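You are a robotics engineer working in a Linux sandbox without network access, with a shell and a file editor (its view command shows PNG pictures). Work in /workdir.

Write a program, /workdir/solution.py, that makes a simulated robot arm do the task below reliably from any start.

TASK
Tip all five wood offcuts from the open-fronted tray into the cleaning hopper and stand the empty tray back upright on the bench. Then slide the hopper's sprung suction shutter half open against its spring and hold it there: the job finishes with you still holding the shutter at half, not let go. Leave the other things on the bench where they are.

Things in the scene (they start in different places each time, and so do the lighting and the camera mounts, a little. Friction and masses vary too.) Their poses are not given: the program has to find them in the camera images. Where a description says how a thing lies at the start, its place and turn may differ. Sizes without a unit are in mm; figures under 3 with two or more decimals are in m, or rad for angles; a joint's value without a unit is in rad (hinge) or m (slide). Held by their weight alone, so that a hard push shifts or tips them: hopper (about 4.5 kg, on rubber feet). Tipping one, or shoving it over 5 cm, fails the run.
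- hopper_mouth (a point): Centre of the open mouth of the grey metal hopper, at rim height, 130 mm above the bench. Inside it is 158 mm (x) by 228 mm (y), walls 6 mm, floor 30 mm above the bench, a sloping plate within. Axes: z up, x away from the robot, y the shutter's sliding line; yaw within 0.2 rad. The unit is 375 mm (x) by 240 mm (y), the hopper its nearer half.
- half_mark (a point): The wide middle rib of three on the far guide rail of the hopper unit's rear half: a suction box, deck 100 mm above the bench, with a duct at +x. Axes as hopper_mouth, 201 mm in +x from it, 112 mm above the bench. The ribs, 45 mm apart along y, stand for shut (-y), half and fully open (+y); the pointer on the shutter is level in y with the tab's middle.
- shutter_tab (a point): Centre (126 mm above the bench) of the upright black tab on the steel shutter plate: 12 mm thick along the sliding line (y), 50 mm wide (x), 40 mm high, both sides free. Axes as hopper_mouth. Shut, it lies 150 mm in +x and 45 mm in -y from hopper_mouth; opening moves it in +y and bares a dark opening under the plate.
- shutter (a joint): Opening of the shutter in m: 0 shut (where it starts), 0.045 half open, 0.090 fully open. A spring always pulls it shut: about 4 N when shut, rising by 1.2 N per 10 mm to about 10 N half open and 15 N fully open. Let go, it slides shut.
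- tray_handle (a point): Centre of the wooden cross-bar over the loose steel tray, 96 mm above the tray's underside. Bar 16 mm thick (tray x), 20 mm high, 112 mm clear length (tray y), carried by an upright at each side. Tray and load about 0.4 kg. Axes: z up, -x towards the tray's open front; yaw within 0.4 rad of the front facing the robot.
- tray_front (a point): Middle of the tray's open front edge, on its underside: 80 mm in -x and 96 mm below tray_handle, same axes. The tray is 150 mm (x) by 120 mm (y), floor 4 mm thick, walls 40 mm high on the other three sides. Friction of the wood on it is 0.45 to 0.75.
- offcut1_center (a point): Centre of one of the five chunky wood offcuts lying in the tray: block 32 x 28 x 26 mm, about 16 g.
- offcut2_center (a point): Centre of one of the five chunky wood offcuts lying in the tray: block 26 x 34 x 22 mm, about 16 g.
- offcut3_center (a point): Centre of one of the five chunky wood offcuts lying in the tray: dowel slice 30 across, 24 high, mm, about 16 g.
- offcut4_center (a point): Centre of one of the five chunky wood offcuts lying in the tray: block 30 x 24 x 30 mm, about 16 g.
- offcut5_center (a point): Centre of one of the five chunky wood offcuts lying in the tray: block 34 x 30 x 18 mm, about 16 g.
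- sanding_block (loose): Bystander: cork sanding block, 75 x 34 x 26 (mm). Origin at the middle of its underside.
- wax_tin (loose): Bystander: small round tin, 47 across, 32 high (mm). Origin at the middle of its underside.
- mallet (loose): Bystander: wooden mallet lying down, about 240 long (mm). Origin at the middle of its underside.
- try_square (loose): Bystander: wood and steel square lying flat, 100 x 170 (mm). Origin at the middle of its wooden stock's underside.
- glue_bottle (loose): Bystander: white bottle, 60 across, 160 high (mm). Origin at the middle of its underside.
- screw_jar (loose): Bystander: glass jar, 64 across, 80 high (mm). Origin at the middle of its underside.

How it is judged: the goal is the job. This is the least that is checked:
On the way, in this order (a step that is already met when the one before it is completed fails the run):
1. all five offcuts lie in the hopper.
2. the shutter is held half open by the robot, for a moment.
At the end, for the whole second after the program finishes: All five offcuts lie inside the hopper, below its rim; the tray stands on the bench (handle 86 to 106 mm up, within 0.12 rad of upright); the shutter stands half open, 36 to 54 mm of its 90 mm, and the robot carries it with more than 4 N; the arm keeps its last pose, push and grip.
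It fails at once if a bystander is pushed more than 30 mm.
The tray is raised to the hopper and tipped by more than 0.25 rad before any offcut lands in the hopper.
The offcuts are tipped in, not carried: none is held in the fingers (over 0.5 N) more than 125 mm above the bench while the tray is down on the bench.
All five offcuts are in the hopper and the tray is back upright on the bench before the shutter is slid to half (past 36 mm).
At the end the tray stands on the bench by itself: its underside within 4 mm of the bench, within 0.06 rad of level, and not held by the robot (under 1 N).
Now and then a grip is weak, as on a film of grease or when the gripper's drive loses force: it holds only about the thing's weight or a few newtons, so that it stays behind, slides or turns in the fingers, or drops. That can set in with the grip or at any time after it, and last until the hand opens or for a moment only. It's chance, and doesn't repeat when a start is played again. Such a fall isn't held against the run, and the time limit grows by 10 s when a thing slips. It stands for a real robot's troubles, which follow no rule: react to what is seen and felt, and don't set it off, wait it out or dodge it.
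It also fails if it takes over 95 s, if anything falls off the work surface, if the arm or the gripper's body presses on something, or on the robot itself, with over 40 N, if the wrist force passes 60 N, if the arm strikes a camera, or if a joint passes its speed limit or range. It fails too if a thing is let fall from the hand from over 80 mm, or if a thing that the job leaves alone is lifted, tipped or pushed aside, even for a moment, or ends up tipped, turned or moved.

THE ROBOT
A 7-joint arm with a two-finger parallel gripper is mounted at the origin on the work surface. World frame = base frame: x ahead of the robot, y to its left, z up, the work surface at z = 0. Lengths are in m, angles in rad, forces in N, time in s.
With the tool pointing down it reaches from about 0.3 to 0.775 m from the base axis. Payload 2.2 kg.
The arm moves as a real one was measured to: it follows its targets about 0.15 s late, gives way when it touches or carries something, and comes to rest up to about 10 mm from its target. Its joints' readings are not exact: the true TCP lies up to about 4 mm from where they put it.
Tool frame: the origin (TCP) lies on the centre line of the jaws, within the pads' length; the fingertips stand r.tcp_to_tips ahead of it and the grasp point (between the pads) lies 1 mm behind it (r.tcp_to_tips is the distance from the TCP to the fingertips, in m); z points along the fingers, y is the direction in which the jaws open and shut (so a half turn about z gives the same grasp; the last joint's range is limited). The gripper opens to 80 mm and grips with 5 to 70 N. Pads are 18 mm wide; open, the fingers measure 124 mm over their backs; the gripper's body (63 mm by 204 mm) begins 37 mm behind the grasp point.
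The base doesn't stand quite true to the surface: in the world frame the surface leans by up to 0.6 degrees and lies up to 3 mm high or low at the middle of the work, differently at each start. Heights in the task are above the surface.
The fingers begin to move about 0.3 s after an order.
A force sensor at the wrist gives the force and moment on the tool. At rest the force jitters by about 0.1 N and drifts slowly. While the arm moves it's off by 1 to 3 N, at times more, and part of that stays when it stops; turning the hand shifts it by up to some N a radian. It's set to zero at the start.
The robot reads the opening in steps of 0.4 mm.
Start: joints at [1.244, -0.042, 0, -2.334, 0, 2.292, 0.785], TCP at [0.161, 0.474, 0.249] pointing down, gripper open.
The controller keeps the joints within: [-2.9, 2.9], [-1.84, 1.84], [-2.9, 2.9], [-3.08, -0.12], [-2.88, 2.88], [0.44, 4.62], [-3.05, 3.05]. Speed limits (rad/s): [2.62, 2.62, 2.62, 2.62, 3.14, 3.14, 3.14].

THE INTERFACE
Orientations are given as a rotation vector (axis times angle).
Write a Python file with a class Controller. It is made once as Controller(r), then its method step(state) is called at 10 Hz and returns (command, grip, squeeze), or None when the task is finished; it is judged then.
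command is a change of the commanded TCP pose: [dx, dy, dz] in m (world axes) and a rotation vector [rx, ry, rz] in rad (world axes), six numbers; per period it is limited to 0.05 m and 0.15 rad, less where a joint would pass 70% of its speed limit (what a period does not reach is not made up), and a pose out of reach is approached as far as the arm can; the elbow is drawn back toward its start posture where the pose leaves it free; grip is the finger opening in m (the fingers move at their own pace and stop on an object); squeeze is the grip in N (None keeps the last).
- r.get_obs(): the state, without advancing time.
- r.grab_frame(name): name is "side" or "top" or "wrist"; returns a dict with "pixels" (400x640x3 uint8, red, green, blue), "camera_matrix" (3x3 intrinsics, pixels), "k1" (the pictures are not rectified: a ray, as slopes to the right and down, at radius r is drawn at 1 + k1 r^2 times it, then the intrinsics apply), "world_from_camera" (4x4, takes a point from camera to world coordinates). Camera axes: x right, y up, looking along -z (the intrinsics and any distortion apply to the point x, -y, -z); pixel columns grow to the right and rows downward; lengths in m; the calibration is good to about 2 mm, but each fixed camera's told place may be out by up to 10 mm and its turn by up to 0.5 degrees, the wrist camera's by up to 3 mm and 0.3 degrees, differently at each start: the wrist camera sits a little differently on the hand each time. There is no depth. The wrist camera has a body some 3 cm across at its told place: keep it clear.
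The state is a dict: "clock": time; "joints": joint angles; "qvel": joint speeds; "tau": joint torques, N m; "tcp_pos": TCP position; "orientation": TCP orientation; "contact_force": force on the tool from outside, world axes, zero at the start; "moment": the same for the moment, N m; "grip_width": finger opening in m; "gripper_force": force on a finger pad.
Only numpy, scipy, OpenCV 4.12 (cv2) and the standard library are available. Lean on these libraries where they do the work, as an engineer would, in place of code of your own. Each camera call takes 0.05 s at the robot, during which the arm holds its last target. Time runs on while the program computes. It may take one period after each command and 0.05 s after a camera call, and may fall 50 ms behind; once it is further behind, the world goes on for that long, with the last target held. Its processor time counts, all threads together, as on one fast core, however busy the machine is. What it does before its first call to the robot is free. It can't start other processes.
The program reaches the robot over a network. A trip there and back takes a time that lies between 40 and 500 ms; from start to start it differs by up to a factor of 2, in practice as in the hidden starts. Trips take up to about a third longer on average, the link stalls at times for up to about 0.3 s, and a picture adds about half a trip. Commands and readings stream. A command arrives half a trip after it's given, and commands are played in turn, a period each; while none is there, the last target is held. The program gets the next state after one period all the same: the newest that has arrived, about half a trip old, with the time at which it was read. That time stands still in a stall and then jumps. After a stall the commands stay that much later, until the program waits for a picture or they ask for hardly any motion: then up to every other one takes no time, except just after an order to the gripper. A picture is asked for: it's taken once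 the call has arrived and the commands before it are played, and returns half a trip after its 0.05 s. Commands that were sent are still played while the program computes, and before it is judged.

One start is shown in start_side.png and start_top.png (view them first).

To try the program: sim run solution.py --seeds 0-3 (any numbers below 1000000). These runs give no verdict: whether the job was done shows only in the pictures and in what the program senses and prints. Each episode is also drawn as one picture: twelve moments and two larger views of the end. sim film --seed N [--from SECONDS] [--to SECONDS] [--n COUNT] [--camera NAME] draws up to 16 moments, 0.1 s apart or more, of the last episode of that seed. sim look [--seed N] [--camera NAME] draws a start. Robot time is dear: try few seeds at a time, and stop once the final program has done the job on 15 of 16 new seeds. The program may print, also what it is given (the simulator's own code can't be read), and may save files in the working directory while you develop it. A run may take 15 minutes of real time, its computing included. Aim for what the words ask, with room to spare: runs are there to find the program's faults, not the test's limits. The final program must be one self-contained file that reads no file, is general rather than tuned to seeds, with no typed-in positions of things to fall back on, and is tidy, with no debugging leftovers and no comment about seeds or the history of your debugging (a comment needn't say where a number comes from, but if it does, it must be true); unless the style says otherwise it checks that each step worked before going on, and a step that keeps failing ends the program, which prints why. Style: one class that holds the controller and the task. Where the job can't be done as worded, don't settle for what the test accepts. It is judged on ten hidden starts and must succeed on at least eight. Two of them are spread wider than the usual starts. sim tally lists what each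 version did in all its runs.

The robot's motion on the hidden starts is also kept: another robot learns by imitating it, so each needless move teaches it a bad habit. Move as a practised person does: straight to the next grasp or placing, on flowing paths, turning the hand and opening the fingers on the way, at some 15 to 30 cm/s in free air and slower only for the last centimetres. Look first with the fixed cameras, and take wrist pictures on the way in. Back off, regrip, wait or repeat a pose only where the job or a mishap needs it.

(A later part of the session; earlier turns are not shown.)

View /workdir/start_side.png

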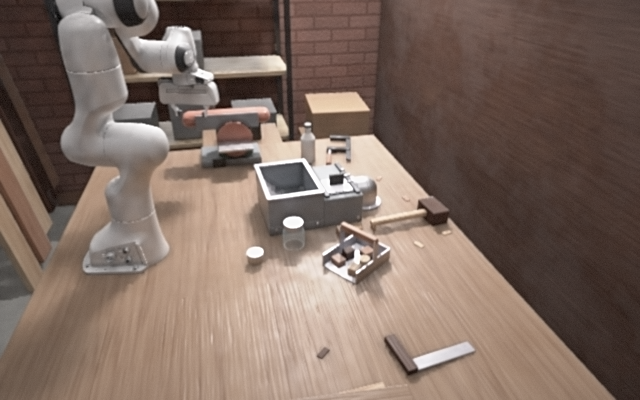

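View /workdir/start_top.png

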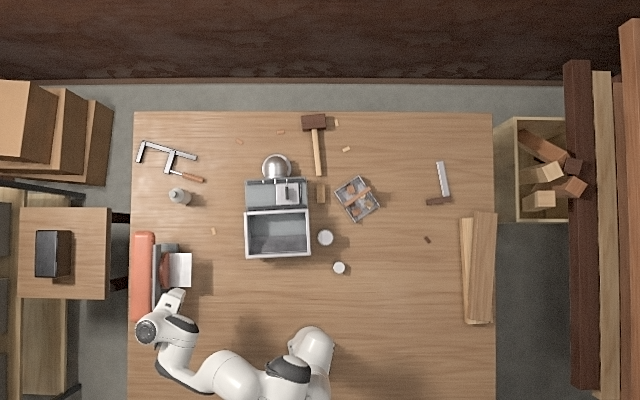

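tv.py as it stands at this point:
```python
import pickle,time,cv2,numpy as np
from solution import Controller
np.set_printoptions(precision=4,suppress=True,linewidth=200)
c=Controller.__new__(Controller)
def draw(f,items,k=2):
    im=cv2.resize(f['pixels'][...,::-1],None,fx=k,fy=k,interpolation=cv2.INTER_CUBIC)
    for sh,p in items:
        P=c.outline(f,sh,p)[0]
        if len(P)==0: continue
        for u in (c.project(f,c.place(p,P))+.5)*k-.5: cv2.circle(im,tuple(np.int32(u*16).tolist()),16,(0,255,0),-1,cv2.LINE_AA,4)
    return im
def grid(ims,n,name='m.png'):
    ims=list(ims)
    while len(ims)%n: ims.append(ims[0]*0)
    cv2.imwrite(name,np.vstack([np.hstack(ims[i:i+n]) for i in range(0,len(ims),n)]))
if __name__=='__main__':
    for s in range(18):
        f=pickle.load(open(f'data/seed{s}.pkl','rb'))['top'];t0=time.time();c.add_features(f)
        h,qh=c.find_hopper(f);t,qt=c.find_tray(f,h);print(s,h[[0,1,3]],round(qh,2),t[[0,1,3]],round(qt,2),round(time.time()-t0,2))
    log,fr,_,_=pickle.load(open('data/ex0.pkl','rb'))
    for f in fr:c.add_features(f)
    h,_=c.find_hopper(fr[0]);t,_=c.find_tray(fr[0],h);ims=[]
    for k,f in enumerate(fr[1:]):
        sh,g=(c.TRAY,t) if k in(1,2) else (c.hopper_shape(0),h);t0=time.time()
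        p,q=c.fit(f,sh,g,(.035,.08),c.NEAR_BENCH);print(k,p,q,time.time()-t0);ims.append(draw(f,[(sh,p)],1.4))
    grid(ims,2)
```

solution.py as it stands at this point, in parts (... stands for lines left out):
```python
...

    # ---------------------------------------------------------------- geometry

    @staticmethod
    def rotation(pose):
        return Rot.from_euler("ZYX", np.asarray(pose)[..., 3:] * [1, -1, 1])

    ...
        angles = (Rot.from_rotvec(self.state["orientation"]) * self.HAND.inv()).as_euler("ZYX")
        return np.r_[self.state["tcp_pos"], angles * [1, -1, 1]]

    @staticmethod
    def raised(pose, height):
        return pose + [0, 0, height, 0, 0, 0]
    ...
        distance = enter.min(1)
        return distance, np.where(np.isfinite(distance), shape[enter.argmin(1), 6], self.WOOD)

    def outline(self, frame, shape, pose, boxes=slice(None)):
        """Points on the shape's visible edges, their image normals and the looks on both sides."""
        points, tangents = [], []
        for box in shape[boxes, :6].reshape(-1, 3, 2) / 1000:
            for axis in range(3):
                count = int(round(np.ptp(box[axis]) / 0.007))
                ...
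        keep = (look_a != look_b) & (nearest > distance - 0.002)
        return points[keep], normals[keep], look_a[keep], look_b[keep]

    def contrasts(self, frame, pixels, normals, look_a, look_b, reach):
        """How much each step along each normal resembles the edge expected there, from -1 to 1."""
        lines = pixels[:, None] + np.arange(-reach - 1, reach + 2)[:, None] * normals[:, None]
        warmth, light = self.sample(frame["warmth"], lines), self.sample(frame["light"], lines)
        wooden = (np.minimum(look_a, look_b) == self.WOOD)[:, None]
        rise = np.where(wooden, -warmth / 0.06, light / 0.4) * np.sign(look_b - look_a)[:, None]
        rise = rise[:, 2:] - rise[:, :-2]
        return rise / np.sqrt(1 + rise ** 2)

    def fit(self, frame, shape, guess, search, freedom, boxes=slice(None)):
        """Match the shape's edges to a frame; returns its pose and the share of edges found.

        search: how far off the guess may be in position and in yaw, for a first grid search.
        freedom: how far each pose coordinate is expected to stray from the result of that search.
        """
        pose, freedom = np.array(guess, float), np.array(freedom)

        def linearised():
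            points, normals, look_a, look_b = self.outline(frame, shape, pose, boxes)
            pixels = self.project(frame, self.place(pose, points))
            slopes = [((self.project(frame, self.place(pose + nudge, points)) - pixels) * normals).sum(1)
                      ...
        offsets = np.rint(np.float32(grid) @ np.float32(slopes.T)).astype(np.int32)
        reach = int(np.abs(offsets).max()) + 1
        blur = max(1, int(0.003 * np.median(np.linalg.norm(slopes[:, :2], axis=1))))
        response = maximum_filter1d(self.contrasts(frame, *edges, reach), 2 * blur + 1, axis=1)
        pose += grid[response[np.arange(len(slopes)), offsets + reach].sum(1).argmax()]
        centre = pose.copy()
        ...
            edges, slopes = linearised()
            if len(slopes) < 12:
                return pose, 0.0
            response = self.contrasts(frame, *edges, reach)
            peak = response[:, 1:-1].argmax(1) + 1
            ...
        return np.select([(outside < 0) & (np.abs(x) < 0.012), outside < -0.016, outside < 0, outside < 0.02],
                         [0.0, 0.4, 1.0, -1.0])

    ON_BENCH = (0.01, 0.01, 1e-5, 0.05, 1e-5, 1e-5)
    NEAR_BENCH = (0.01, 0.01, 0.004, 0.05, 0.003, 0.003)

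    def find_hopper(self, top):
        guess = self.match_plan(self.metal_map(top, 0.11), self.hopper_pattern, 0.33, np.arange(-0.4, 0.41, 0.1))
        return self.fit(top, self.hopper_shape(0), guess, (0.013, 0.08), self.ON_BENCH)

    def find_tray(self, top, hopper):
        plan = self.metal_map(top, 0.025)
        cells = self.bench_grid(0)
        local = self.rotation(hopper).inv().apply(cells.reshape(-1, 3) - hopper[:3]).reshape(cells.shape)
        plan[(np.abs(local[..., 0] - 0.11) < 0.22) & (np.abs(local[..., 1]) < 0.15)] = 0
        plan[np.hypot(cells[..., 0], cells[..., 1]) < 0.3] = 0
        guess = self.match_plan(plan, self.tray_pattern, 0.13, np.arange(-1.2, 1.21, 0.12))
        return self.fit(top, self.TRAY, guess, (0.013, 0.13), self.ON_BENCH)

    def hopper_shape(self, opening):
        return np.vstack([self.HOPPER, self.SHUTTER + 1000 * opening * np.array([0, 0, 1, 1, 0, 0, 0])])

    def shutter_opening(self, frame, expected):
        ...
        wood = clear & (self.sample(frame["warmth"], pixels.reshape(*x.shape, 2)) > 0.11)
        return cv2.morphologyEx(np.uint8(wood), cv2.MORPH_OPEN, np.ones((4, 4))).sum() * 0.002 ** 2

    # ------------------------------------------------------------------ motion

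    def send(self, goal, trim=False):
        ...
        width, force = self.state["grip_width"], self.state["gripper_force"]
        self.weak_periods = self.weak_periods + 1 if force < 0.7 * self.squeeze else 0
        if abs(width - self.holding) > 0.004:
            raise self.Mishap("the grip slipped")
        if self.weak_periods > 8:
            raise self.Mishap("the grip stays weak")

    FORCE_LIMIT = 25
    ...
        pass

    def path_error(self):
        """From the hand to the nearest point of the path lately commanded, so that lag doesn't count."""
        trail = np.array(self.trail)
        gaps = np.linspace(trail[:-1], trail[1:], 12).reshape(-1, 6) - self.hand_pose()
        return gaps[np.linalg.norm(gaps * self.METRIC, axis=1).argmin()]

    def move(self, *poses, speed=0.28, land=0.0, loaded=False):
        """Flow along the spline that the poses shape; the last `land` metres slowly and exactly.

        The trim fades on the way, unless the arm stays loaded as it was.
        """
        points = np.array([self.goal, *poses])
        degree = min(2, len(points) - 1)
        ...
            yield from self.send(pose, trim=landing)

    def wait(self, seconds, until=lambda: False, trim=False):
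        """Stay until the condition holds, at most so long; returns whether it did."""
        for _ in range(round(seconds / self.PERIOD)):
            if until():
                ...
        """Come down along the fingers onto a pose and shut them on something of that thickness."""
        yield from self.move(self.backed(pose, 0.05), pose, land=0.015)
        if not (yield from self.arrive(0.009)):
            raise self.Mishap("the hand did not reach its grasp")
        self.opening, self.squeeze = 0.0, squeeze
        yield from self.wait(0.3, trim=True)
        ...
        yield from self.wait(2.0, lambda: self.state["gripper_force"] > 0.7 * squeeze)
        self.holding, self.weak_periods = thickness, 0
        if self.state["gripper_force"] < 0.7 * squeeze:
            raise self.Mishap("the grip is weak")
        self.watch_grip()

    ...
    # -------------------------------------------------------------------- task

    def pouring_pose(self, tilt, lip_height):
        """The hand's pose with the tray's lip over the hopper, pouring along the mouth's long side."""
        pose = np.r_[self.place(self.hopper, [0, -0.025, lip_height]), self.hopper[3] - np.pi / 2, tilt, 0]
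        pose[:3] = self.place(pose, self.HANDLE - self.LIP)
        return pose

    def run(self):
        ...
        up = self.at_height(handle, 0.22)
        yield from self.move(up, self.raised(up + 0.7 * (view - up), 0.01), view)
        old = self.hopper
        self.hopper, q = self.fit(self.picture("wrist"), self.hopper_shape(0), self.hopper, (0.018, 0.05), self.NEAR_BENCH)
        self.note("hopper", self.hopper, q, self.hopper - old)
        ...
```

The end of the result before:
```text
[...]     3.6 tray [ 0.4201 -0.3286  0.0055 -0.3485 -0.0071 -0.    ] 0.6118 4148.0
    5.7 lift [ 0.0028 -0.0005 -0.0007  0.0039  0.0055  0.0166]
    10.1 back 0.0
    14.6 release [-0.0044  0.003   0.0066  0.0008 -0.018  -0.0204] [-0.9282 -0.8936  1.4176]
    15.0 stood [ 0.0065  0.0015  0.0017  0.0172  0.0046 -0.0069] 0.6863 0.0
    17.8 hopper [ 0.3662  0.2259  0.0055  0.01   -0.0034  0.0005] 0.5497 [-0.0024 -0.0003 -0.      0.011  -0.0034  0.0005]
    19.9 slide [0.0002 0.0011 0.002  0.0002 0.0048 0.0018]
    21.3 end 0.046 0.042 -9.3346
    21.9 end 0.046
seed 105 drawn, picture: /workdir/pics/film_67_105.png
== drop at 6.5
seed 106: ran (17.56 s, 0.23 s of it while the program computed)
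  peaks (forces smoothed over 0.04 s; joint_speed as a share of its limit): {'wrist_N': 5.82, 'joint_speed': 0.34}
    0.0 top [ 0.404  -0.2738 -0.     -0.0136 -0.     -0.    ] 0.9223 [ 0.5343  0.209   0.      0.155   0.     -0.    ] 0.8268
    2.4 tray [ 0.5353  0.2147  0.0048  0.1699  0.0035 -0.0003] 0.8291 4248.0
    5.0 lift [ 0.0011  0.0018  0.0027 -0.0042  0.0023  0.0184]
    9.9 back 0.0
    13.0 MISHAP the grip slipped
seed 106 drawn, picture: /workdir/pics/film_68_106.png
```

```bash
cd /workdir; python3 - <<'E'
from tv import *
ims=[]
for s in (101,102,103,104,106):
    fr=pickle.load(open(f'data/run{s}.pkl','rb'))[1]
    for k in (-6,-3,-1):
        im=fr[k]['pixels'][...,::-1].copy()
        if k==-1: im=cv2.resize(im[100:300,170:490],None,fx=2,fy=2,interpolation=cv2.INTER_CUBIC)
        ims.append(im)
grid(ims,3)
E
```

View /workdir/m.png

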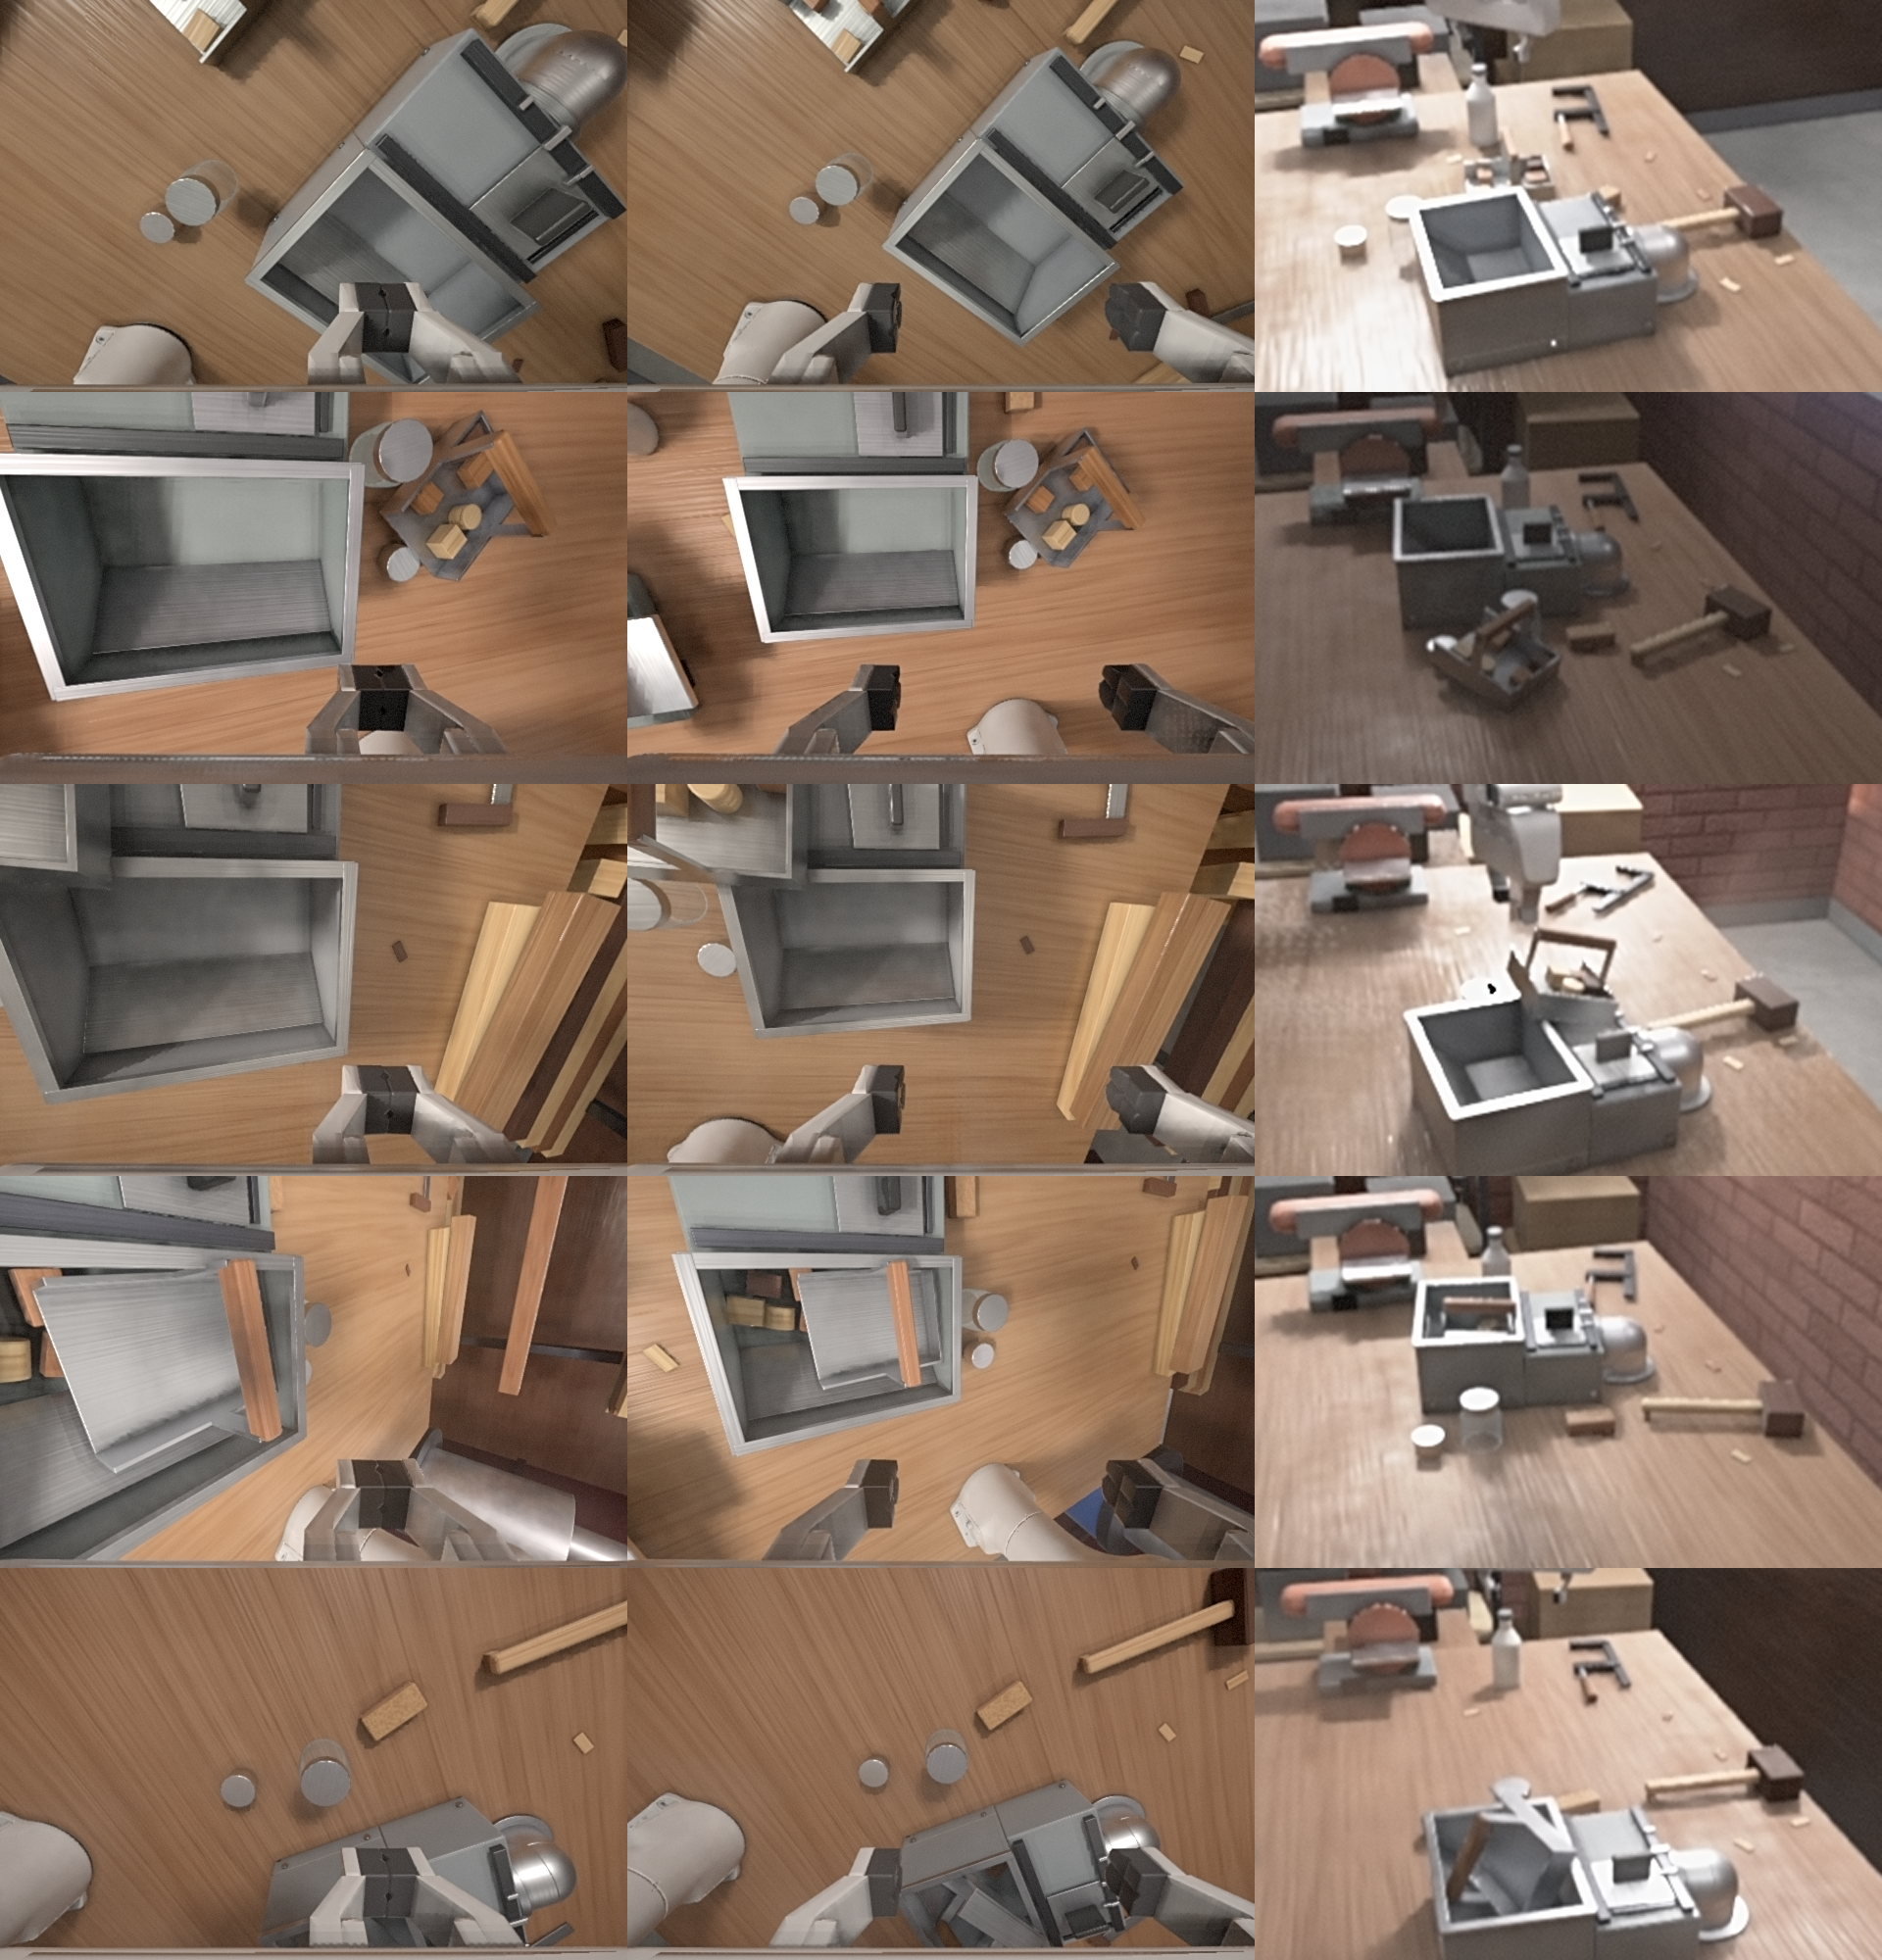

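```bash
cd /workdir; cp solution.py v1.py; cat > solution.py <<'E'
"""Tip the offcuts into the hopper, stand the tray back, and hold the shutter half open."""
from collections import deque

import cv2
import numpy as np
from scipy.interpolate import BSpline
from scipy.ndimage import maximum_filter1d
from scipy.optimize import differential_evolution, least_squares
from scipy.spatial.transform import Rotation as Rot

cv2.setNumThreads(1)


class Controller:
    """The task is a generator that yields one command per period.

    A pose is [x, y, z, yaw, tilt, roll]; positive tilt lowers the -x side. The hand at zero
    angles points down with its jaws along x, as it holds an upright tray. The poses of tray and
    hopper are those of the points at their feet below the handle and the mouth's centre.
    """

    class Mishap(Exception):
        """A step went wrong and may be tried again."""

    class Failure(Exception):
        """The job cannot go on."""

    # Shapes as boxes in mm: x from, x to, y from, y to, z from, z to, look.
    WOOD, DARK, GREY, BRIGHT = range(4)
    TRAY = np.array([
        [-80, 70, -60, 60, 0, 4, GREY], [66, 70, -60, 60, 0, 40, GREY],
        [-80, 70, -60, -56, 0, 40, GREY], [-80, 70, 56, 60, 0, 40, GREY],
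        [-9, 9, -60, -57, 40, 104, GREY], [-9, 9, 57, 60, 40, 104, GREY],
        [-7.5, 7.5, -58, 58, 87, 105, WOOD]])
    HOPPER = np.array([
        [-85, 85, -120, 120, 5, 30, GREY], [85, 215, -120, 120, 5, 100, GREY],
        [-85, -79, -120, 120, 5, 128, GREY], [79, 85, -120, 120, 5, 128, GREY],
        [-85, 85, -120, -114, 5, 128, GREY], [-85, 85, 114, 120, 5, 128, GREY],
        [-88, -76, -123, 123, 128, 133, BRIGHT], [76, 88, -123, 123, 128, 133, BRIGHT],
        [-88, 88, -123, -111, 128, 133, BRIGHT], [-88, 88, 111, 123, 128, 133, BRIGHT],
        [92, 106, -112, 112, 100, 112, DARK], [194, 208, -112, 112, 100, 112, DARK],
        [112, 188, -102, -95, 100, 109, DARK], [190, 212, -3.5, 3.5, 112, 116, BRIGHT],
        [195, 207, -47, -43, 112, 115, BRIGHT], [195, 207, 43, 47, 112, 115, BRIGHT],
        [107, 193, -89, -1, 101, 106, GREY], [125, 175, -51, -39, 106, 146, DARK]])
    HANDLE = np.array([0, 0, 0.096])
    LIP = np.array([-0.080, 0, 0])
    TAB_GRASP = np.array([0.150, -0.045, 0.129])
    PLATE_END = -0.089
    BAR_THICKNESS, TAB_THICKNESS, HALF_OPEN = 0.016, 0.012, 0.045

    # The bench as searched from above: x from, x to, y from, y to, and the cell size.
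    AREA, CELL = (0.2, 0.92, -0.56, 0.56), 0.004
    # How far a fit lets each coordinate of a pose stray.
    ON_BENCH = np.array([0.01, 0.01, 1e-5, 0.05, 1e-5, 1e-5])
    NEAR_BENCH = np.array([0.01, 0.01, 0.004, 0.05, 0.003, 0.003])
    ANY_WAY = np.array([0.01, 0.01, 0.01, 0.05, 0.05, 0.05])
    SOME_WOOD = 250e-6

    HAND = Rot.from_matrix([[0, 1, 0], [1, 0, 0], [0, 0, -1]])
    PERIOD, ACCELERATION, CREEP = 0.1, 0.7, 0.06
    TURN_RATES = np.array([1.1, 0.65, 0.65])
    METRIC = np.array([1, 1, 1, 0.2, 0.2, 0.2])
    TRIM_GAIN, TRIM_LIMIT = 0.14, np.array([0.008] * 3 + [0.04] * 3)
    SPRING_GIVE = 0.015
    READY_OPENING, SQUEEZE = 0.05, 60.0
    FREE_FORCE_LIMIT, HOLDING_FORCE_LIMIT = 12.0, 24.0
    TRIES = 4

    def __init__(self, r):
        self.r = r
        self.state = self.hopper = self.home = self.resting_force = None
        self.goal = self.target = None
        self.offset = np.zeros(6)
        self.trail, self.track = deque(maxlen=9), deque(maxlen=4)
        self.opening = self.READY_OPENING
        self.force_limit = self.FREE_FORCE_LIMIT
        self.held_thickness, self.firm_force, self.weak_periods = None, 0.0, 0
        self.emptied = self.landed = False
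        self.task = self.run()

    def step(self, state):
        self.state = state
        try:
            return next(self.task, None)
        except (self.Failure, self.Mishap) as reason:
            print("Stopped:", reason)
            return None

    # -------------------------------------------------------------------- task

    def run(self):
        self.goal = self.target = self.hand_pose()
        self.trail.append(self.goal)
        tray = self.survey()
        tray = yield from self.approach_tray(tray)
        yield from self.empty_tray(tray)
        yield from self.open_shutter()
        print("Done: the tray is emptied and back, and the shutter is held half open.")

    def survey(self):
        """Find hopper and tray with the top camera; returns the tray's pose."""
        for _ in range(self.TRIES):
            top = self.picture("top")
            self.hopper, hopper_match = self.find_hopper(top)
            tray, tray_match = self.find_tray(top)
            self.note("top", self.hopper, hopper_match, tray, tray_match)
            if min(hopper_match, tray_match) > 0.5:
                return tray
        raise self.Failure("the top camera does not show both hopper and tray")

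    def approach_tray(self, guess):
        """Go above the tray and measure it closely, which also shows the top camera's error."""
        view = self.at_height(guess, 0.2)
        yield from self.move(self.at_height(self.goal + 0.7 * (view - self.goal), 0.27), view)
        for _ in range(self.TRIES):
            tray, match = self.fit(self.picture("wrist"), self.TRAY, guess, (0.04, 0.1), self.NEAR_BENCH)
            self.note("tray", tray, match)
            if match > 0.45:
                tray[4:] = 0
                self.hopper[:3] += (tray - guess)[:3]
                self.home = self.handle_grasp(tray)
                return tray
            yield from self.move(self.raised(self.goal, 0.03))
        raise self.Failure("the wrist camera does not show the tray")

    def empty_tray(self, tray):
        for _ in range(self.TRIES):
            try:
                if tray is None:
                    tray = yield from self.find_dropped_tray()
                yield from self.grasp(self.handle_grasp(tray), self.BAR_THICKNESS, 0.85 * self.SQUEEZE)
                if self.resting_force is None:
                    self.resting_force = self.open_force
                self.note("lift")
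                if not self.emptied:
                    yield from self.pour()
                tray = yield from self.stand_tray()
                if self.emptied:
                    return
                print("Trying again: wood is left in the tray")
            except self.Mishap as mishap:
                print("Trying again:", mishap)
                self.note("mishap")
                tray = yield from self.free_tray()
        raise self.Failure("the tray could not be emptied and stood back")

    def pour(self):
        over = self.pouring_pose(0, 0.18)
        yield from self.move(*self.arch(self.goal, over), over, self.pouring_pose(0.4, 0.16),
                             self.pouring_pose(0.65, 0.15), self.pouring_pose(0.9, 0.15))
        for steeper in (1.05, 1.2, None):
            yield from self.wait(0.6)
            frame = self.picture("wrist")
            self.landed |= self.wood_in_hopper(frame) > self.SOME_WOOD
            tray = self.backed(self.hand_pose(), -self.HANDLE[2])
            self.emptied = self.wood_in_tray(frame, tray) < self.SOME_WOOD
            self.note("poured", self.wood_in_hopper(frame) * 1e6, self.wood_in_tray(frame, tray) * 1e6)
            if self.emptied or steeper is None:
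                return
            yield from self.move(self.pouring_pose(steeper, 0.15))

    def stand_tray(self):
        """Carry the tray back to where it stood, let go once the bench bears it, and check it."""
        self.firm_force = 0.0
        yield from self.move(*self.way_home(), self.raised(self.home, -0.001), land=0.015)
        for _ in range(30):
            unloaded = self.state["contact_force"][2] > self.resting_force - 1.2
            if unloaded and np.abs(self.state["qvel"]).max() < 0.05:
                break
            yield from self.send(self.raised(self.goal, -0.0005), trim=True)
        self.note("release", self.hand_pose() - self.home, self.state["contact_force"][2] - self.resting_force)
        yield from self.release()
        frame = self.picture("wrist")
        tray, match = self.fit(frame, self.TRAY, self.raised(self.home, -self.HANDLE[2] + 0.003),
                               (0.012, 0.05), self.ANY_WAY)
        self.note("stood", tray - self.raised(self.home, -0.093), match, self.wood_in_tray(frame, tray) * 1e6)
        if not (yield from self.wait(1.5, lambda: self.state["grip_width"] > self.BAR_THICKNESS + 0.004)):
            raise self.Failure("the fingers do not open")
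        if match < 0.35 or np.abs(tray[4:]).max() > 0.12:
            raise self.Mishap("the tray is not seen standing upright")
        self.emptied = self.wood_in_tray(frame, tray) < self.SOME_WOOD and self.emptied
        if self.emptied and not self.landed and self.wood_in_hopper(self.picture("top")) < self.SOME_WOOD:
            raise self.Failure("the tray is empty but no wood is seen in the hopper")
        tray[4:] = 0
        return tray

    def free_tray(self):
        """After a mishap, set the tray down if it is still held; returns its pose if that is known."""
        if self.is_gripping():
            if np.linalg.norm((self.goal - self.home)[:3]) > 0.03 or self.hand_pose()[2] > self.home[2] + 0.03:
                self.held_thickness = self.state["grip_width"]
            if self.resting_force is None:
                self.resting_force = self.open_force
            try:
                return (yield from self.stand_tray())
            except self.Mishap as mishap:
                print("While setting the tray down:", mishap)
        self.lost_at = self.track[0]
        yield from self.withdraw()
        return None

    def find_dropped_tray(self):
        """Search from above where the tray was lost, then measure it from in line with its handle."""
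        view = np.r_[self.lost_at[:2], 0.35, self.lost_at[3], 0, 0]
        yield from self.move(self.at_height(self.goal, max(self.goal[2], 0.3)), view)
        yield from self.wait(0.3)
        tray = self.search_tray(self.picture("wrist"), self.lost_at)
        self.note("search", self.lost_at, tray)
        if np.hypot(*tray[4:]) > 1.0:
            raise self.Mishap("the tray is not seen with its handle up")
        yield from self.move(self.backed(self.handle_grasp(tray), 0.11))
        yield from self.wait(0.3)
        tray, match = self.fit(self.picture("wrist"), self.TRAY, tray, (0.02, 0.1), self.ANY_WAY, cluttered=True)
        self.note("refit", tray, match)
        if match < 0.5:
            raise self.Mishap("the dropped tray was not found")
        return tray

    def open_shutter(self):
        view = self.at_height(self.tab_grasp(), 0.21)
        up = self.at_height(self.goal, 0.22)
        yield from self.move(up, self.raised(up + 0.7 * (view - up), 0.01), view)
        for _ in range(self.TRIES):
            try:
                if self.goal[2] > self.tab_grasp()[2] + 0.03:
                    hopper, match = self.fit(self.picture("wrist"), self.HOPPER, self.hopper,
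                                             (0.021, 0.05), self.NEAR_BENCH)
                    self.note("hopper", hopper, match, hopper - self.hopper)
                    if match < 0.35:
                        raise self.Mishap("the wrist camera does not show the shutter")
                    self.hopper = hopper
                yield from self.grasp(self.tab_grasp(), self.TAB_THICKNESS, 20.0)
                self.note("slide")
                yield from self.slide_to_half()
                return
            except self.Mishap as mishap:
                print("Trying again:", mishap)
                if self.is_gripping():
                    self.held_thickness, self.force_limit = None, np.inf
                    yield from self.move(self.tab_grasp(), speed=0.08)
                    yield from self.release()
                    yield from self.wait(0.4)
                else:
                    yield from self.withdraw()
                    yield from self.move(self.at_height(self.tab_grasp(), 0.23))
        raise self.Failure("the shutter could not be held half open")

    def slide_to_half(self):
        """Slide the tab, aiming past the mark by as much as the arm gives way, and check by eye."""
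        along = np.r_[self.rotation(self.hopper).apply([0, 1, 0]), 0, 0, 0]
        travel = self.HALF_OPEN + self.SPRING_GIVE
        for _ in range(6):
            yield from self.move(self.goal + travel * along, speed=0.08, loaded=True)
            yield from self.wait(0.3)
            yield from self.wait(1.0, lambda: np.abs(self.state["qvel"]).max() < 0.02)
            felt = (self.hand_pose() - self.tab_grasp()) @ along
            error = self.HALF_OPEN - self.shutter_opening(self.picture("wrist"), felt)
            self.note("half", felt, self.HALF_OPEN - error, self.state["contact_force"] @ along[:3])
            if abs(error) < 0.004:
                if self.state["contact_force"] @ along[:3] > -4 or self.state["gripper_force"] < self.firm_force:
                    raise self.Mishap("the spring is not firmly held")
                return
            travel = 1.2 * error + 0.002 * np.sign(error)
        raise self.Mishap("the shutter does not settle at half")

    # --------------------------------------------------------- poses and paths

    @staticmethod
    def rotation(pose):
        return Rot.from_euler("ZYX", pose[..., 3:] * [1, -1, 1])

    def place(self, pose, points):
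        return self.rotation(pose).apply(points) + pose[:3]

    @staticmethod
    def raised(pose, height):
        return pose + [0, 0, height, 0, 0, 0]

    @staticmethod
    def at_height(pose, height):
        return np.r_[pose[:2], height, pose[3:]]

    def backed(self, pose, distance):
        return np.r_[self.place(pose, [0, 0, distance]), pose[3:]]

    def hand_pose(self):
        angles = (Rot.from_rotvec(self.state["orientation"]) * self.HAND.inv()).as_euler("ZYX")
        return np.r_[self.state["tcp_pos"], angles * [1, -1, 1]]

    def handle_grasp(self, tray):
        """The hand's pose on the bar, tilted with the tray as far as its body clears what is below."""
        pose = self.backed(tray, self.HANDLE[2] - 0.003)
        obstacle = 0.145 if np.linalg.norm((pose - self.hopper)[:2]) < 0.22 else 0.09
        most = np.arcsin(np.clip((pose[2] + 0.033 - obstacle) / 0.102, 0, 0.7))
        pose[4] = np.clip(pose[4], -most, most)
        return pose

    def tab_grasp(self):
        return np.r_[self.place(self.hopper, self.TAB_GRASP), self.hopper[3] - np.pi / 2, 0, 0]

    def pouring_pose(self, tilt, lip_height):
        """The hand's pose with the tray's lip over the hopper, pouring along the mouth's long side.

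        Pouring towards the robot instead would fold the elbow to its limit when the hopper is near.
        """
        pose = np.r_[self.place(self.hopper, [0, -0.025, lip_height]), self.hopper[3] - np.pi / 2, tilt, 0]
        pose[:3] = self.place(pose, self.HANDLE - self.LIP)
        return pose

    def arch(self, low, high):
        """Poses that lead straight up from `low`, clear of its neighbours, and level across to `high`."""
        up = self.at_height(low, max(high[2], low[2] + 0.17))
        between = np.r_[(up + 0.4 * (high - up))[:4], 0, 0]
        return [self.raised(low, 0.05), up, self.raised(between, 0.01)]

    def way_home(self):
        """Poses that lead the held tray from wherever it is to just above its place on the bench."""
        if np.linalg.norm((self.goal - self.home)[:2]) < 0.03:
            return [self.at_height(self.home, (self.goal[2] + self.home[2]) / 2)]
        over = self.pouring_pose(0, 0.18)
        if self.goal[2] < over[2] - 0.03:
            leave = self.arch(self.goal, self.at_height(self.home, over[2]))
        elif self.goal[4] > 0.2:
            leave = [self.pouring_pose(self.goal[4] / 2, 0.165), over]
        else:
            leave = [self.goal]
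        return leave + self.arch(self.home, self.at_height(leave[-1], over[2]))[::-1]

    # ------------------------------------------------------------------ motion

    def send(self, goal, trim=False):
        """Command one period, then watch force and grip. Trimming works off the arm's path error."""
        self.trail.append(goal)
        if trim:
            self.offset += self.TRIM_GAIN * np.clip(self.path_error(), -self.TRIM_LIMIT, self.TRIM_LIMIT)
        target = goal + self.offset
        turn = (self.rotation(target) * self.rotation(self.target).inv()).as_rotvec()
        command = np.r_[target[:3] - self.target[:3], turn]
        self.goal, self.target = goal, target
        yield command, self.opening, self.SQUEEZE
        self.track.append(self.hand_pose())
        if np.linalg.norm(self.state["contact_force"]) > self.force_limit:
            raise self.Mishap("the hand met resistance")
        if self.held_thickness:
            self.watch_grip()

    def watch_grip(self):
        weak = self.state["gripper_force"] < self.firm_force
        self.weak_periods = self.weak_periods + 1 if weak else 0
        if abs(self.state["grip_width"] - self.held_thickness) > 0.004:
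            raise self.Mishap("the grip slipped")
        if self.weak_periods > 10:
            raise self.Mishap("the grip stays weak")

    def is_gripping(self):
        return self.opening == 0 and self.state["grip_width"] > 0.009 and self.state["gripper_force"] > 0.5

    def path_error(self):
        """From the hand to the nearest point of the path lately commanded, so that lag doesn't count."""
        trail = np.array(self.trail)
        gaps = np.linspace(trail[:-1], trail[1:], 12).reshape(-1, 6) - self.hand_pose()
        return gaps[np.linalg.norm(gaps * self.METRIC, axis=1).argmin()]

    def move(self, *poses, speed=0.28, land=0.0, loaded=False):
        """Flow along the spline that the poses shape; the last `land` metres slowly and exactly.

        The trim fades on the way, unless the arm stays loaded.
        """
        points = np.array([self.goal, *poses])
        degree = min(2, len(points) - 1)
        knots = np.r_[[0] * degree, np.linspace(0, 1, len(points) - degree + 1), [1] * degree]
        path = BSpline(knots, points, degree)(np.linspace(0, 1, 300))
        steps = np.diff(path, axis=0)
        lengths = 1e-9 + np.maximum(np.linalg.norm(steps[:, :3], axis=1),
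                                    np.linalg.norm(steps[:, 3:] / self.TURN_RATES, axis=1) * speed)
        done = np.cumsum(lengths) - lengths / 2
        left = lengths.sum() - done
        braking = np.minimum(left, self.CREEP ** 2 / (2 * self.ACCELERATION) + np.maximum(left - land, 0))
        pace = np.minimum(speed, np.sqrt(2 * self.ACCELERATION * np.minimum(done, braking)))
        times = np.r_[0, np.cumsum(lengths / pace)]
        for now in np.linspace(0, times[-1], int(np.ceil(times[-1] / self.PERIOD)) + 1)[1:]:
            pose = np.array([np.interp(now, times, column) for column in path.T])
            landing = np.interp(now, times[1:], left) < 2 * land
            if not landing and not loaded:
                self.offset *= 0.9
            yield from self.send(pose, trim=landing)

    def wait(self, seconds, until=lambda: False, trim=False):
        """Stay until the condition holds, at most so long; returns whether it did."""
        for _ in range(round(seconds / self.PERIOD)):
            if until():
                return True
            yield from self.send(self.goal, trim)
        return until()

    def grasp(self, pose, thickness, firm_force):
        """Come down along the fingers to a pose and shut them on something of that thickness."""
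        self.force_limit = self.FREE_FORCE_LIMIT
        far = np.linalg.norm((pose - self.goal)[:3]) > 0.04
        yield from self.move(*[self.backed(pose, 0.05)] * int(far), pose, land=0.015)
        if not (yield from self.wait(2.5, lambda: np.linalg.norm((pose - self.hand_pose())[:3]) < 0.009, True)):
            raise self.Mishap("the hand did not reach its grasp")
        self.opening, self.force_limit = 0.0, self.HOLDING_FORCE_LIMIT
        yield from self.wait(0.3, trim=True)
        self.open_force = self.state["contact_force"][2]
        yield from self.wait(2.0, lambda: self.state["gripper_force"] > 3)
        if not (yield from self.wait(0.4, lambda: self.state["gripper_force"] > firm_force)):
            raise self.Mishap("the grip is weak")
        self.held_thickness, self.firm_force, self.weak_periods = thickness, firm_force, 0
        self.watch_grip()

    def release(self):
        self.held_thickness, self.opening = None, self.READY_OPENING
        yield from self.wait(0.4)

    def withdraw(self):
        """Open the hand and, if it is low or touching something, back it out along the fingers."""
        self.held_thickness, self.opening, self.force_limit = None, self.READY_OPENING, np.inf
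        if self.goal[2] < 0.25 or np.linalg.norm(self.state["contact_force"]) > self.FREE_FORCE_LIMIT:
            yield from self.move(self.backed(self.hand_pose(), 0.06))
            yield from self.wait(0.3)
        self.force_limit = self.FREE_FORCE_LIMIT

    # ------------------------------------------------------------------ vision

    def picture(self, camera):
        return self.with_features(self.r.grab_frame(camera))

    @staticmethod
    def with_features(frame):
        """Add two images to a frame: warmth, which tells wood from metal, and log brightness."""
        red, green, blue = cv2.split(cv2.GaussianBlur(frame["pixels"].astype(np.float32), (0, 0), 0.7))
        total = red + green + blue + 30
        return dict(frame, warmth=(red - blue) / total, light=np.log(total))

E
python3 - <<'E'
o=open('v1.py').read()
v=o[o.index("    @staticmethod\n    def project"):o.index("    # ------------------------------------------------------------------ motion")]
v=v.replace("def outline(self, frame, shape, pose, boxes=slice(None))","def outline(self, frame, shape, pose)").replace("shape[boxes, :6]","shape[:, :6]").replace("shape, pose, boxes)","shape, pose)")
v=v.replace("freedom, boxes=slice(None))","freedom, cluttered=False)").replace("*edges, reach)","*edges, reach, cluttered)").replace("look_b, reach):","look_b, reach, cluttered):")
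v=v.replace('''        rise = rise[:, 2:] - rise[:, :-2]
''','''        rise = rise[:, 2:] - rise[:, :-2]
        if cluttered:
            rise = np.maximum(rise, np.abs(light[:, 2:] - light[:, :-2]) / 0.5)
''')
v=v.replace("pose, freedom = np.array(guess, float), np.array(freedom)","pose = guess.copy()")
v=v.replace('''of that search.
''','''of that search.
        cluttered: what lies behind the shape need not be the bench.
''')
a=v.index("    ON_BENCH = ");b=v.index("    def find_hopper");v=v[:a]+v[b:]
v=v.replace("self.hopper_shape(0)","self.HOPPER").replace("def find_tray(self, top, hopper)","def find_tray(self, top)").replace("self.rotation(hopper).inv().apply(cells.reshape(-1, 3) - hopper[:3]).reshape(cells.shape)","self.rotation(self.hopper).inv().apply((cells - self.hopper[:3]).reshape(-1, 3))\n        local = local.reshape(cells.shape)")
v=v[:v.index("    def hopper_shape")]+'''    def search_tray(self, frame, lost_at):
        """The pose, at any lean, at which the tray's rim and bar best fit a view from above."""
        lines = np.array([
            [-80, -58, 40, 68, -58, 40], [-80, 58, 40, 68, 58, 40], [68, -58, 40, 68, 58, 40],
            [-80, -56, 4, -80, 56, 4], [-9, -58, 99, -9, 58, 99], [9, -58, 99, 9, 58, 99],
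            [0, -52, 100, 0, 52, 100], [-72, -50, 4, -72, 50, 4], [58, -50, 4, 58, 50, 4]]) / 1000
        points = np.linspace(lines[:, :3], lines[:, 3:], 14, axis=1)
        tensor = 0
        for image, scale in ((frame["warmth"], 0.04), (frame["light"], 0.25)):
            slope = (cv2.Sobel(image, -1, 1, 0) + 1j * cv2.Sobel(image, -1, 0, 1)) / (4 * scale)
            tensor = tensor + slope ** 2
        tensor = tensor / (1 + np.abs(tensor))
        wood = np.clip((frame["warmth"] - 0.05) / 0.08, 0, 1)
        sharp = np.float32(np.dstack([tensor.real, tensor.imag, wood]))

        def cost(candidates, features):
            """Candidates are poses about the bar's centre, one per column."""
            poses = candidates.T.reshape(-1, 6)
            turned = (points - self.HANDLE).reshape(-1, 3) @ self.rotation(poses).inv().as_matrix()
            pixels = self.project(frame, turned + poses[:, None, :3])
            seen = self.sample(features, pixels).reshape(len(poses), len(lines), -1, 3)
            pixels = pixels.reshape(len(poses), len(lines), -1, 2)
            direction = (pixels[:, :6, -1] - pixels[:, :6, 0]) @ [1, 1j]
            edges = -((seen[:, :6, :, :2].mean(2) @ [1, 1j]) * np.exp(-2j * np.angle(direction))).real
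            wooden = seen[..., 2].mean(2)
            return (wooden[:, [0, 1, 2, 3, 7, 8]].mean(1) * 0.5 - 0.5 * wooden[:, 6]
                    - np.sqrt(np.maximum(edges, 0) + 0.01).mean(1) * 2)

        bounds = np.c_[lost_at - [0.13, 0.13, 0, 0.7, 0, 0], lost_at + [0.13, 0.13, 0, 0.7, 0, 0]]
        bounds[2], bounds[4], bounds[5] = (0.07, 0.25), (-0.8, 1.0), (-0.7, 0.7)
        smooth = cv2.GaussianBlur(sharp, (0, 0), 3)
        found = [differential_evolution(cost, bounds, args=(smooth,), strategy="rand1bin", popsize=40, maxiter=150,
                                        mutation=(0.3, 0.7), recombination=0.9, seed=attempt, polish=False,
                                        vectorized=True, updating="deferred") for attempt in range(5)]
        self.found = found
        return self.backed(min(found, key=lambda result: result.fun).x, -self.HANDLE[2])

    def shutter_opening(self, frame, expected):
        """The opening, read from where the plate ends over the dark hole, else the expected one."""
        openings = expected + np.arange(-0.012, 0.0121, 0.0005)
        x, y = np.meshgrid(np.linspace(0.165, 0.180, 8), openings + self.PLATE_END)
        strip = self.place(self.hopper, np.c_[x.ravel(), y.ravel(), np.full(x.size, 0.106)])
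        light = self.sample(frame["light"], self.project(frame, strip).reshape(*x.shape, 2)).mean(1)
        rise = light[4:] - light[:-4]
        return openings[2 + rise.argmax()] if rise.max() > 0.1 else expected

    def wood_area(self, frame, pose, half_size, centre, hidden_by):
        """The area in m2 that wood covers on a level patch of a thing, where its boxes don't hide it."""
        cell = 0.002
        x, y = np.mgrid[-half_size[0]:half_size[0]:cell, -half_size[1]:half_size[1]:cell]
        patch = self.place(pose, np.c_[x.ravel(), y.ravel(), np.zeros(x.size)] + centre)
        pixels = self.project(frame, patch)
        clear = np.isinf(self.cast(frame, hidden_by, pose, pixels)[0])
        clear &= np.all((pixels > 0) & (pixels < frame["light"].shape[::-1]), axis=1)
        wood = clear.reshape(x.shape) & (self.sample(frame["warmth"], pixels.reshape(*x.shape, 2)) > 0.11)
        return cv2.morphologyEx(np.uint8(wood), cv2.MORPH_OPEN, np.ones((4, 4)), borderValue=0).sum() * cell ** 2

    def wood_in_tray(self, frame, tray):
        return self.wood_area(frame, tray, (0.070, 0.052), (-0.006, 0, 0.004),
                              self.TRAY[-1:] + [-5, 5, -6, 6, -6, 6, 0])

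    def wood_in_hopper(self, frame):
        return self.wood_area(frame, self.hopper, (0.070, 0.070), (0, 0.035, 0.045), self.HOPPER[6:10])
'''
open('solution.py','a').write(v)
E
sed -i 's/c.add_features(\(\w*\))/\1.update(c.with_features(\1))/' tv.py
cat > t3.py <<'E'
from tv import *
ims=[]
for s,k,lost in ((102,-3,[.45,0,.27,-1,0,0]),(102,-6,[.45,0,.27,-1,0,0]),(104,-3,[.42,.17,.27,-1.7,0,0]),(104,-6,[.42,.17,.27,-1.7,0,0])):
    log,fr,notes=pickle.load(open(f'data/run{s}.pkl','rb'));f=c.with_features(fr[k]);t0=time.time()
    p=c.search_tray(f,np.array(lost,float));print(s,time.time()-t0)
    for r in c.found: print('   ',r.x,round(r.fun,3),r.nit)
    p2,q=c.fit(f,c.TRAY,p,(.006,.03),c.ANY_WAY,True);print(p,p2,q)
    ims.append(draw(f,[(c.TRAY,p)],1.4))
grid(ims,2)
E
OMP_NUM_THREADS=1 python3 t3.py
```

View /workdir/m.png

```text
102 4.674286603927612
    [ 0.5489  0.0765  0.1091 -1.64   -0.7332  0.0103] -1.296 93
    [ 0.548   0.0766  0.1103 -1.6489 -0.7377  0.0122] -1.293 109
    [ 0.5504  0.0771  0.1118 -1.6521 -0.7362 -0.009 ] -1.294 113
    [ 0.55    0.0776  0.1126 -1.6689 -0.7168 -0.0245] -1.293 129
    [ 0.5492  0.0764  0.1071 -1.632  -0.7373  0.0227] -1.296 103
[ 0.5553  0.1406  0.036  -1.632  -0.7373  0.0227] [ 0.5548  0.1358  0.0584 -1.5995 -0.7371  0.0752] 0.8968253968253969
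102 5.967728853225708
    [ 0.5439  0.1255  0.2493 -1.5709 -0.5961  0.028 ] -1.258 150
    [ 0.5456  0.1218  0.2363 -1.5982 -0.6017 -0.0059] -1.237 143
    [ 0.5444  0.12    0.2317 -1.5772 -0.6018  0.0342] -1.253 150
    [ 0.5427  0.123   0.2416 -1.592  -0.6063  0.0156] -1.258 150
    [ 0.5435  0.1259  0.2498 -1.5936 -0.6028  0.001 ] -1.297 144
[ 0.5448  0.1803  0.1707 -1.5936 -0.6028  0.001 ] [ 0.5507  0.1799  0.1717 -1.5922 -0.5732  0.0481] 0.8382352941176471
104 4.7663352489471436
    [ 0.2956  0.2391  0.1091 -1.0781  0.8505  0.5166] -1.269 114
    [ 0.458   0.1668  0.1648 -1.6875 -0.0027 -0.1247] -1.429 112
    [ 0.4577  0.1661  0.163  -1.6872 -0.0126 -0.1188] -1.432 89
    [ 0.4577  0.1662  0.1639 -1.6888 -0.0146 -0.119 ] -1.433 101
    [ 0.4572  0.167   0.1662 -1.6757 -0.0175 -0.1031] -1.429 138
[ 0.4466  0.1689  0.0686 -1.6888 -0.0146 -0.119 ] [ 0.4443  0.1695  0.0615 -1.6836 -0.0527 -0.0976] 0.8287671232876712
104 4.50219202041626
    [ 0.454   0.1378  0.1043 -1.7711 -0.3503 -0.1798] -1.377 102
    [ 0.4521  0.1384  0.1061 -1.7596 -0.3546 -0.1408] -1.378 107
    [ 0.4532  0.1381  0.1054 -1.7617 -0.3559 -0.1646] -1.38 115
    [ 0.4532  0.1377  0.1046 -1.7425 -0.3547 -0.1367] -1.378 106
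    [ 0.4532  0.1381  0.1046 -1.7421 -0.3551 -0.1385] -1.38 103
[ 0.4458  0.1729  0.0155 -1.7421 -0.3551 -0.1385] [ 0.446   0.1745  0.0295 -1.7307 -0.3919 -0.1369] 0.4690265486725664
```

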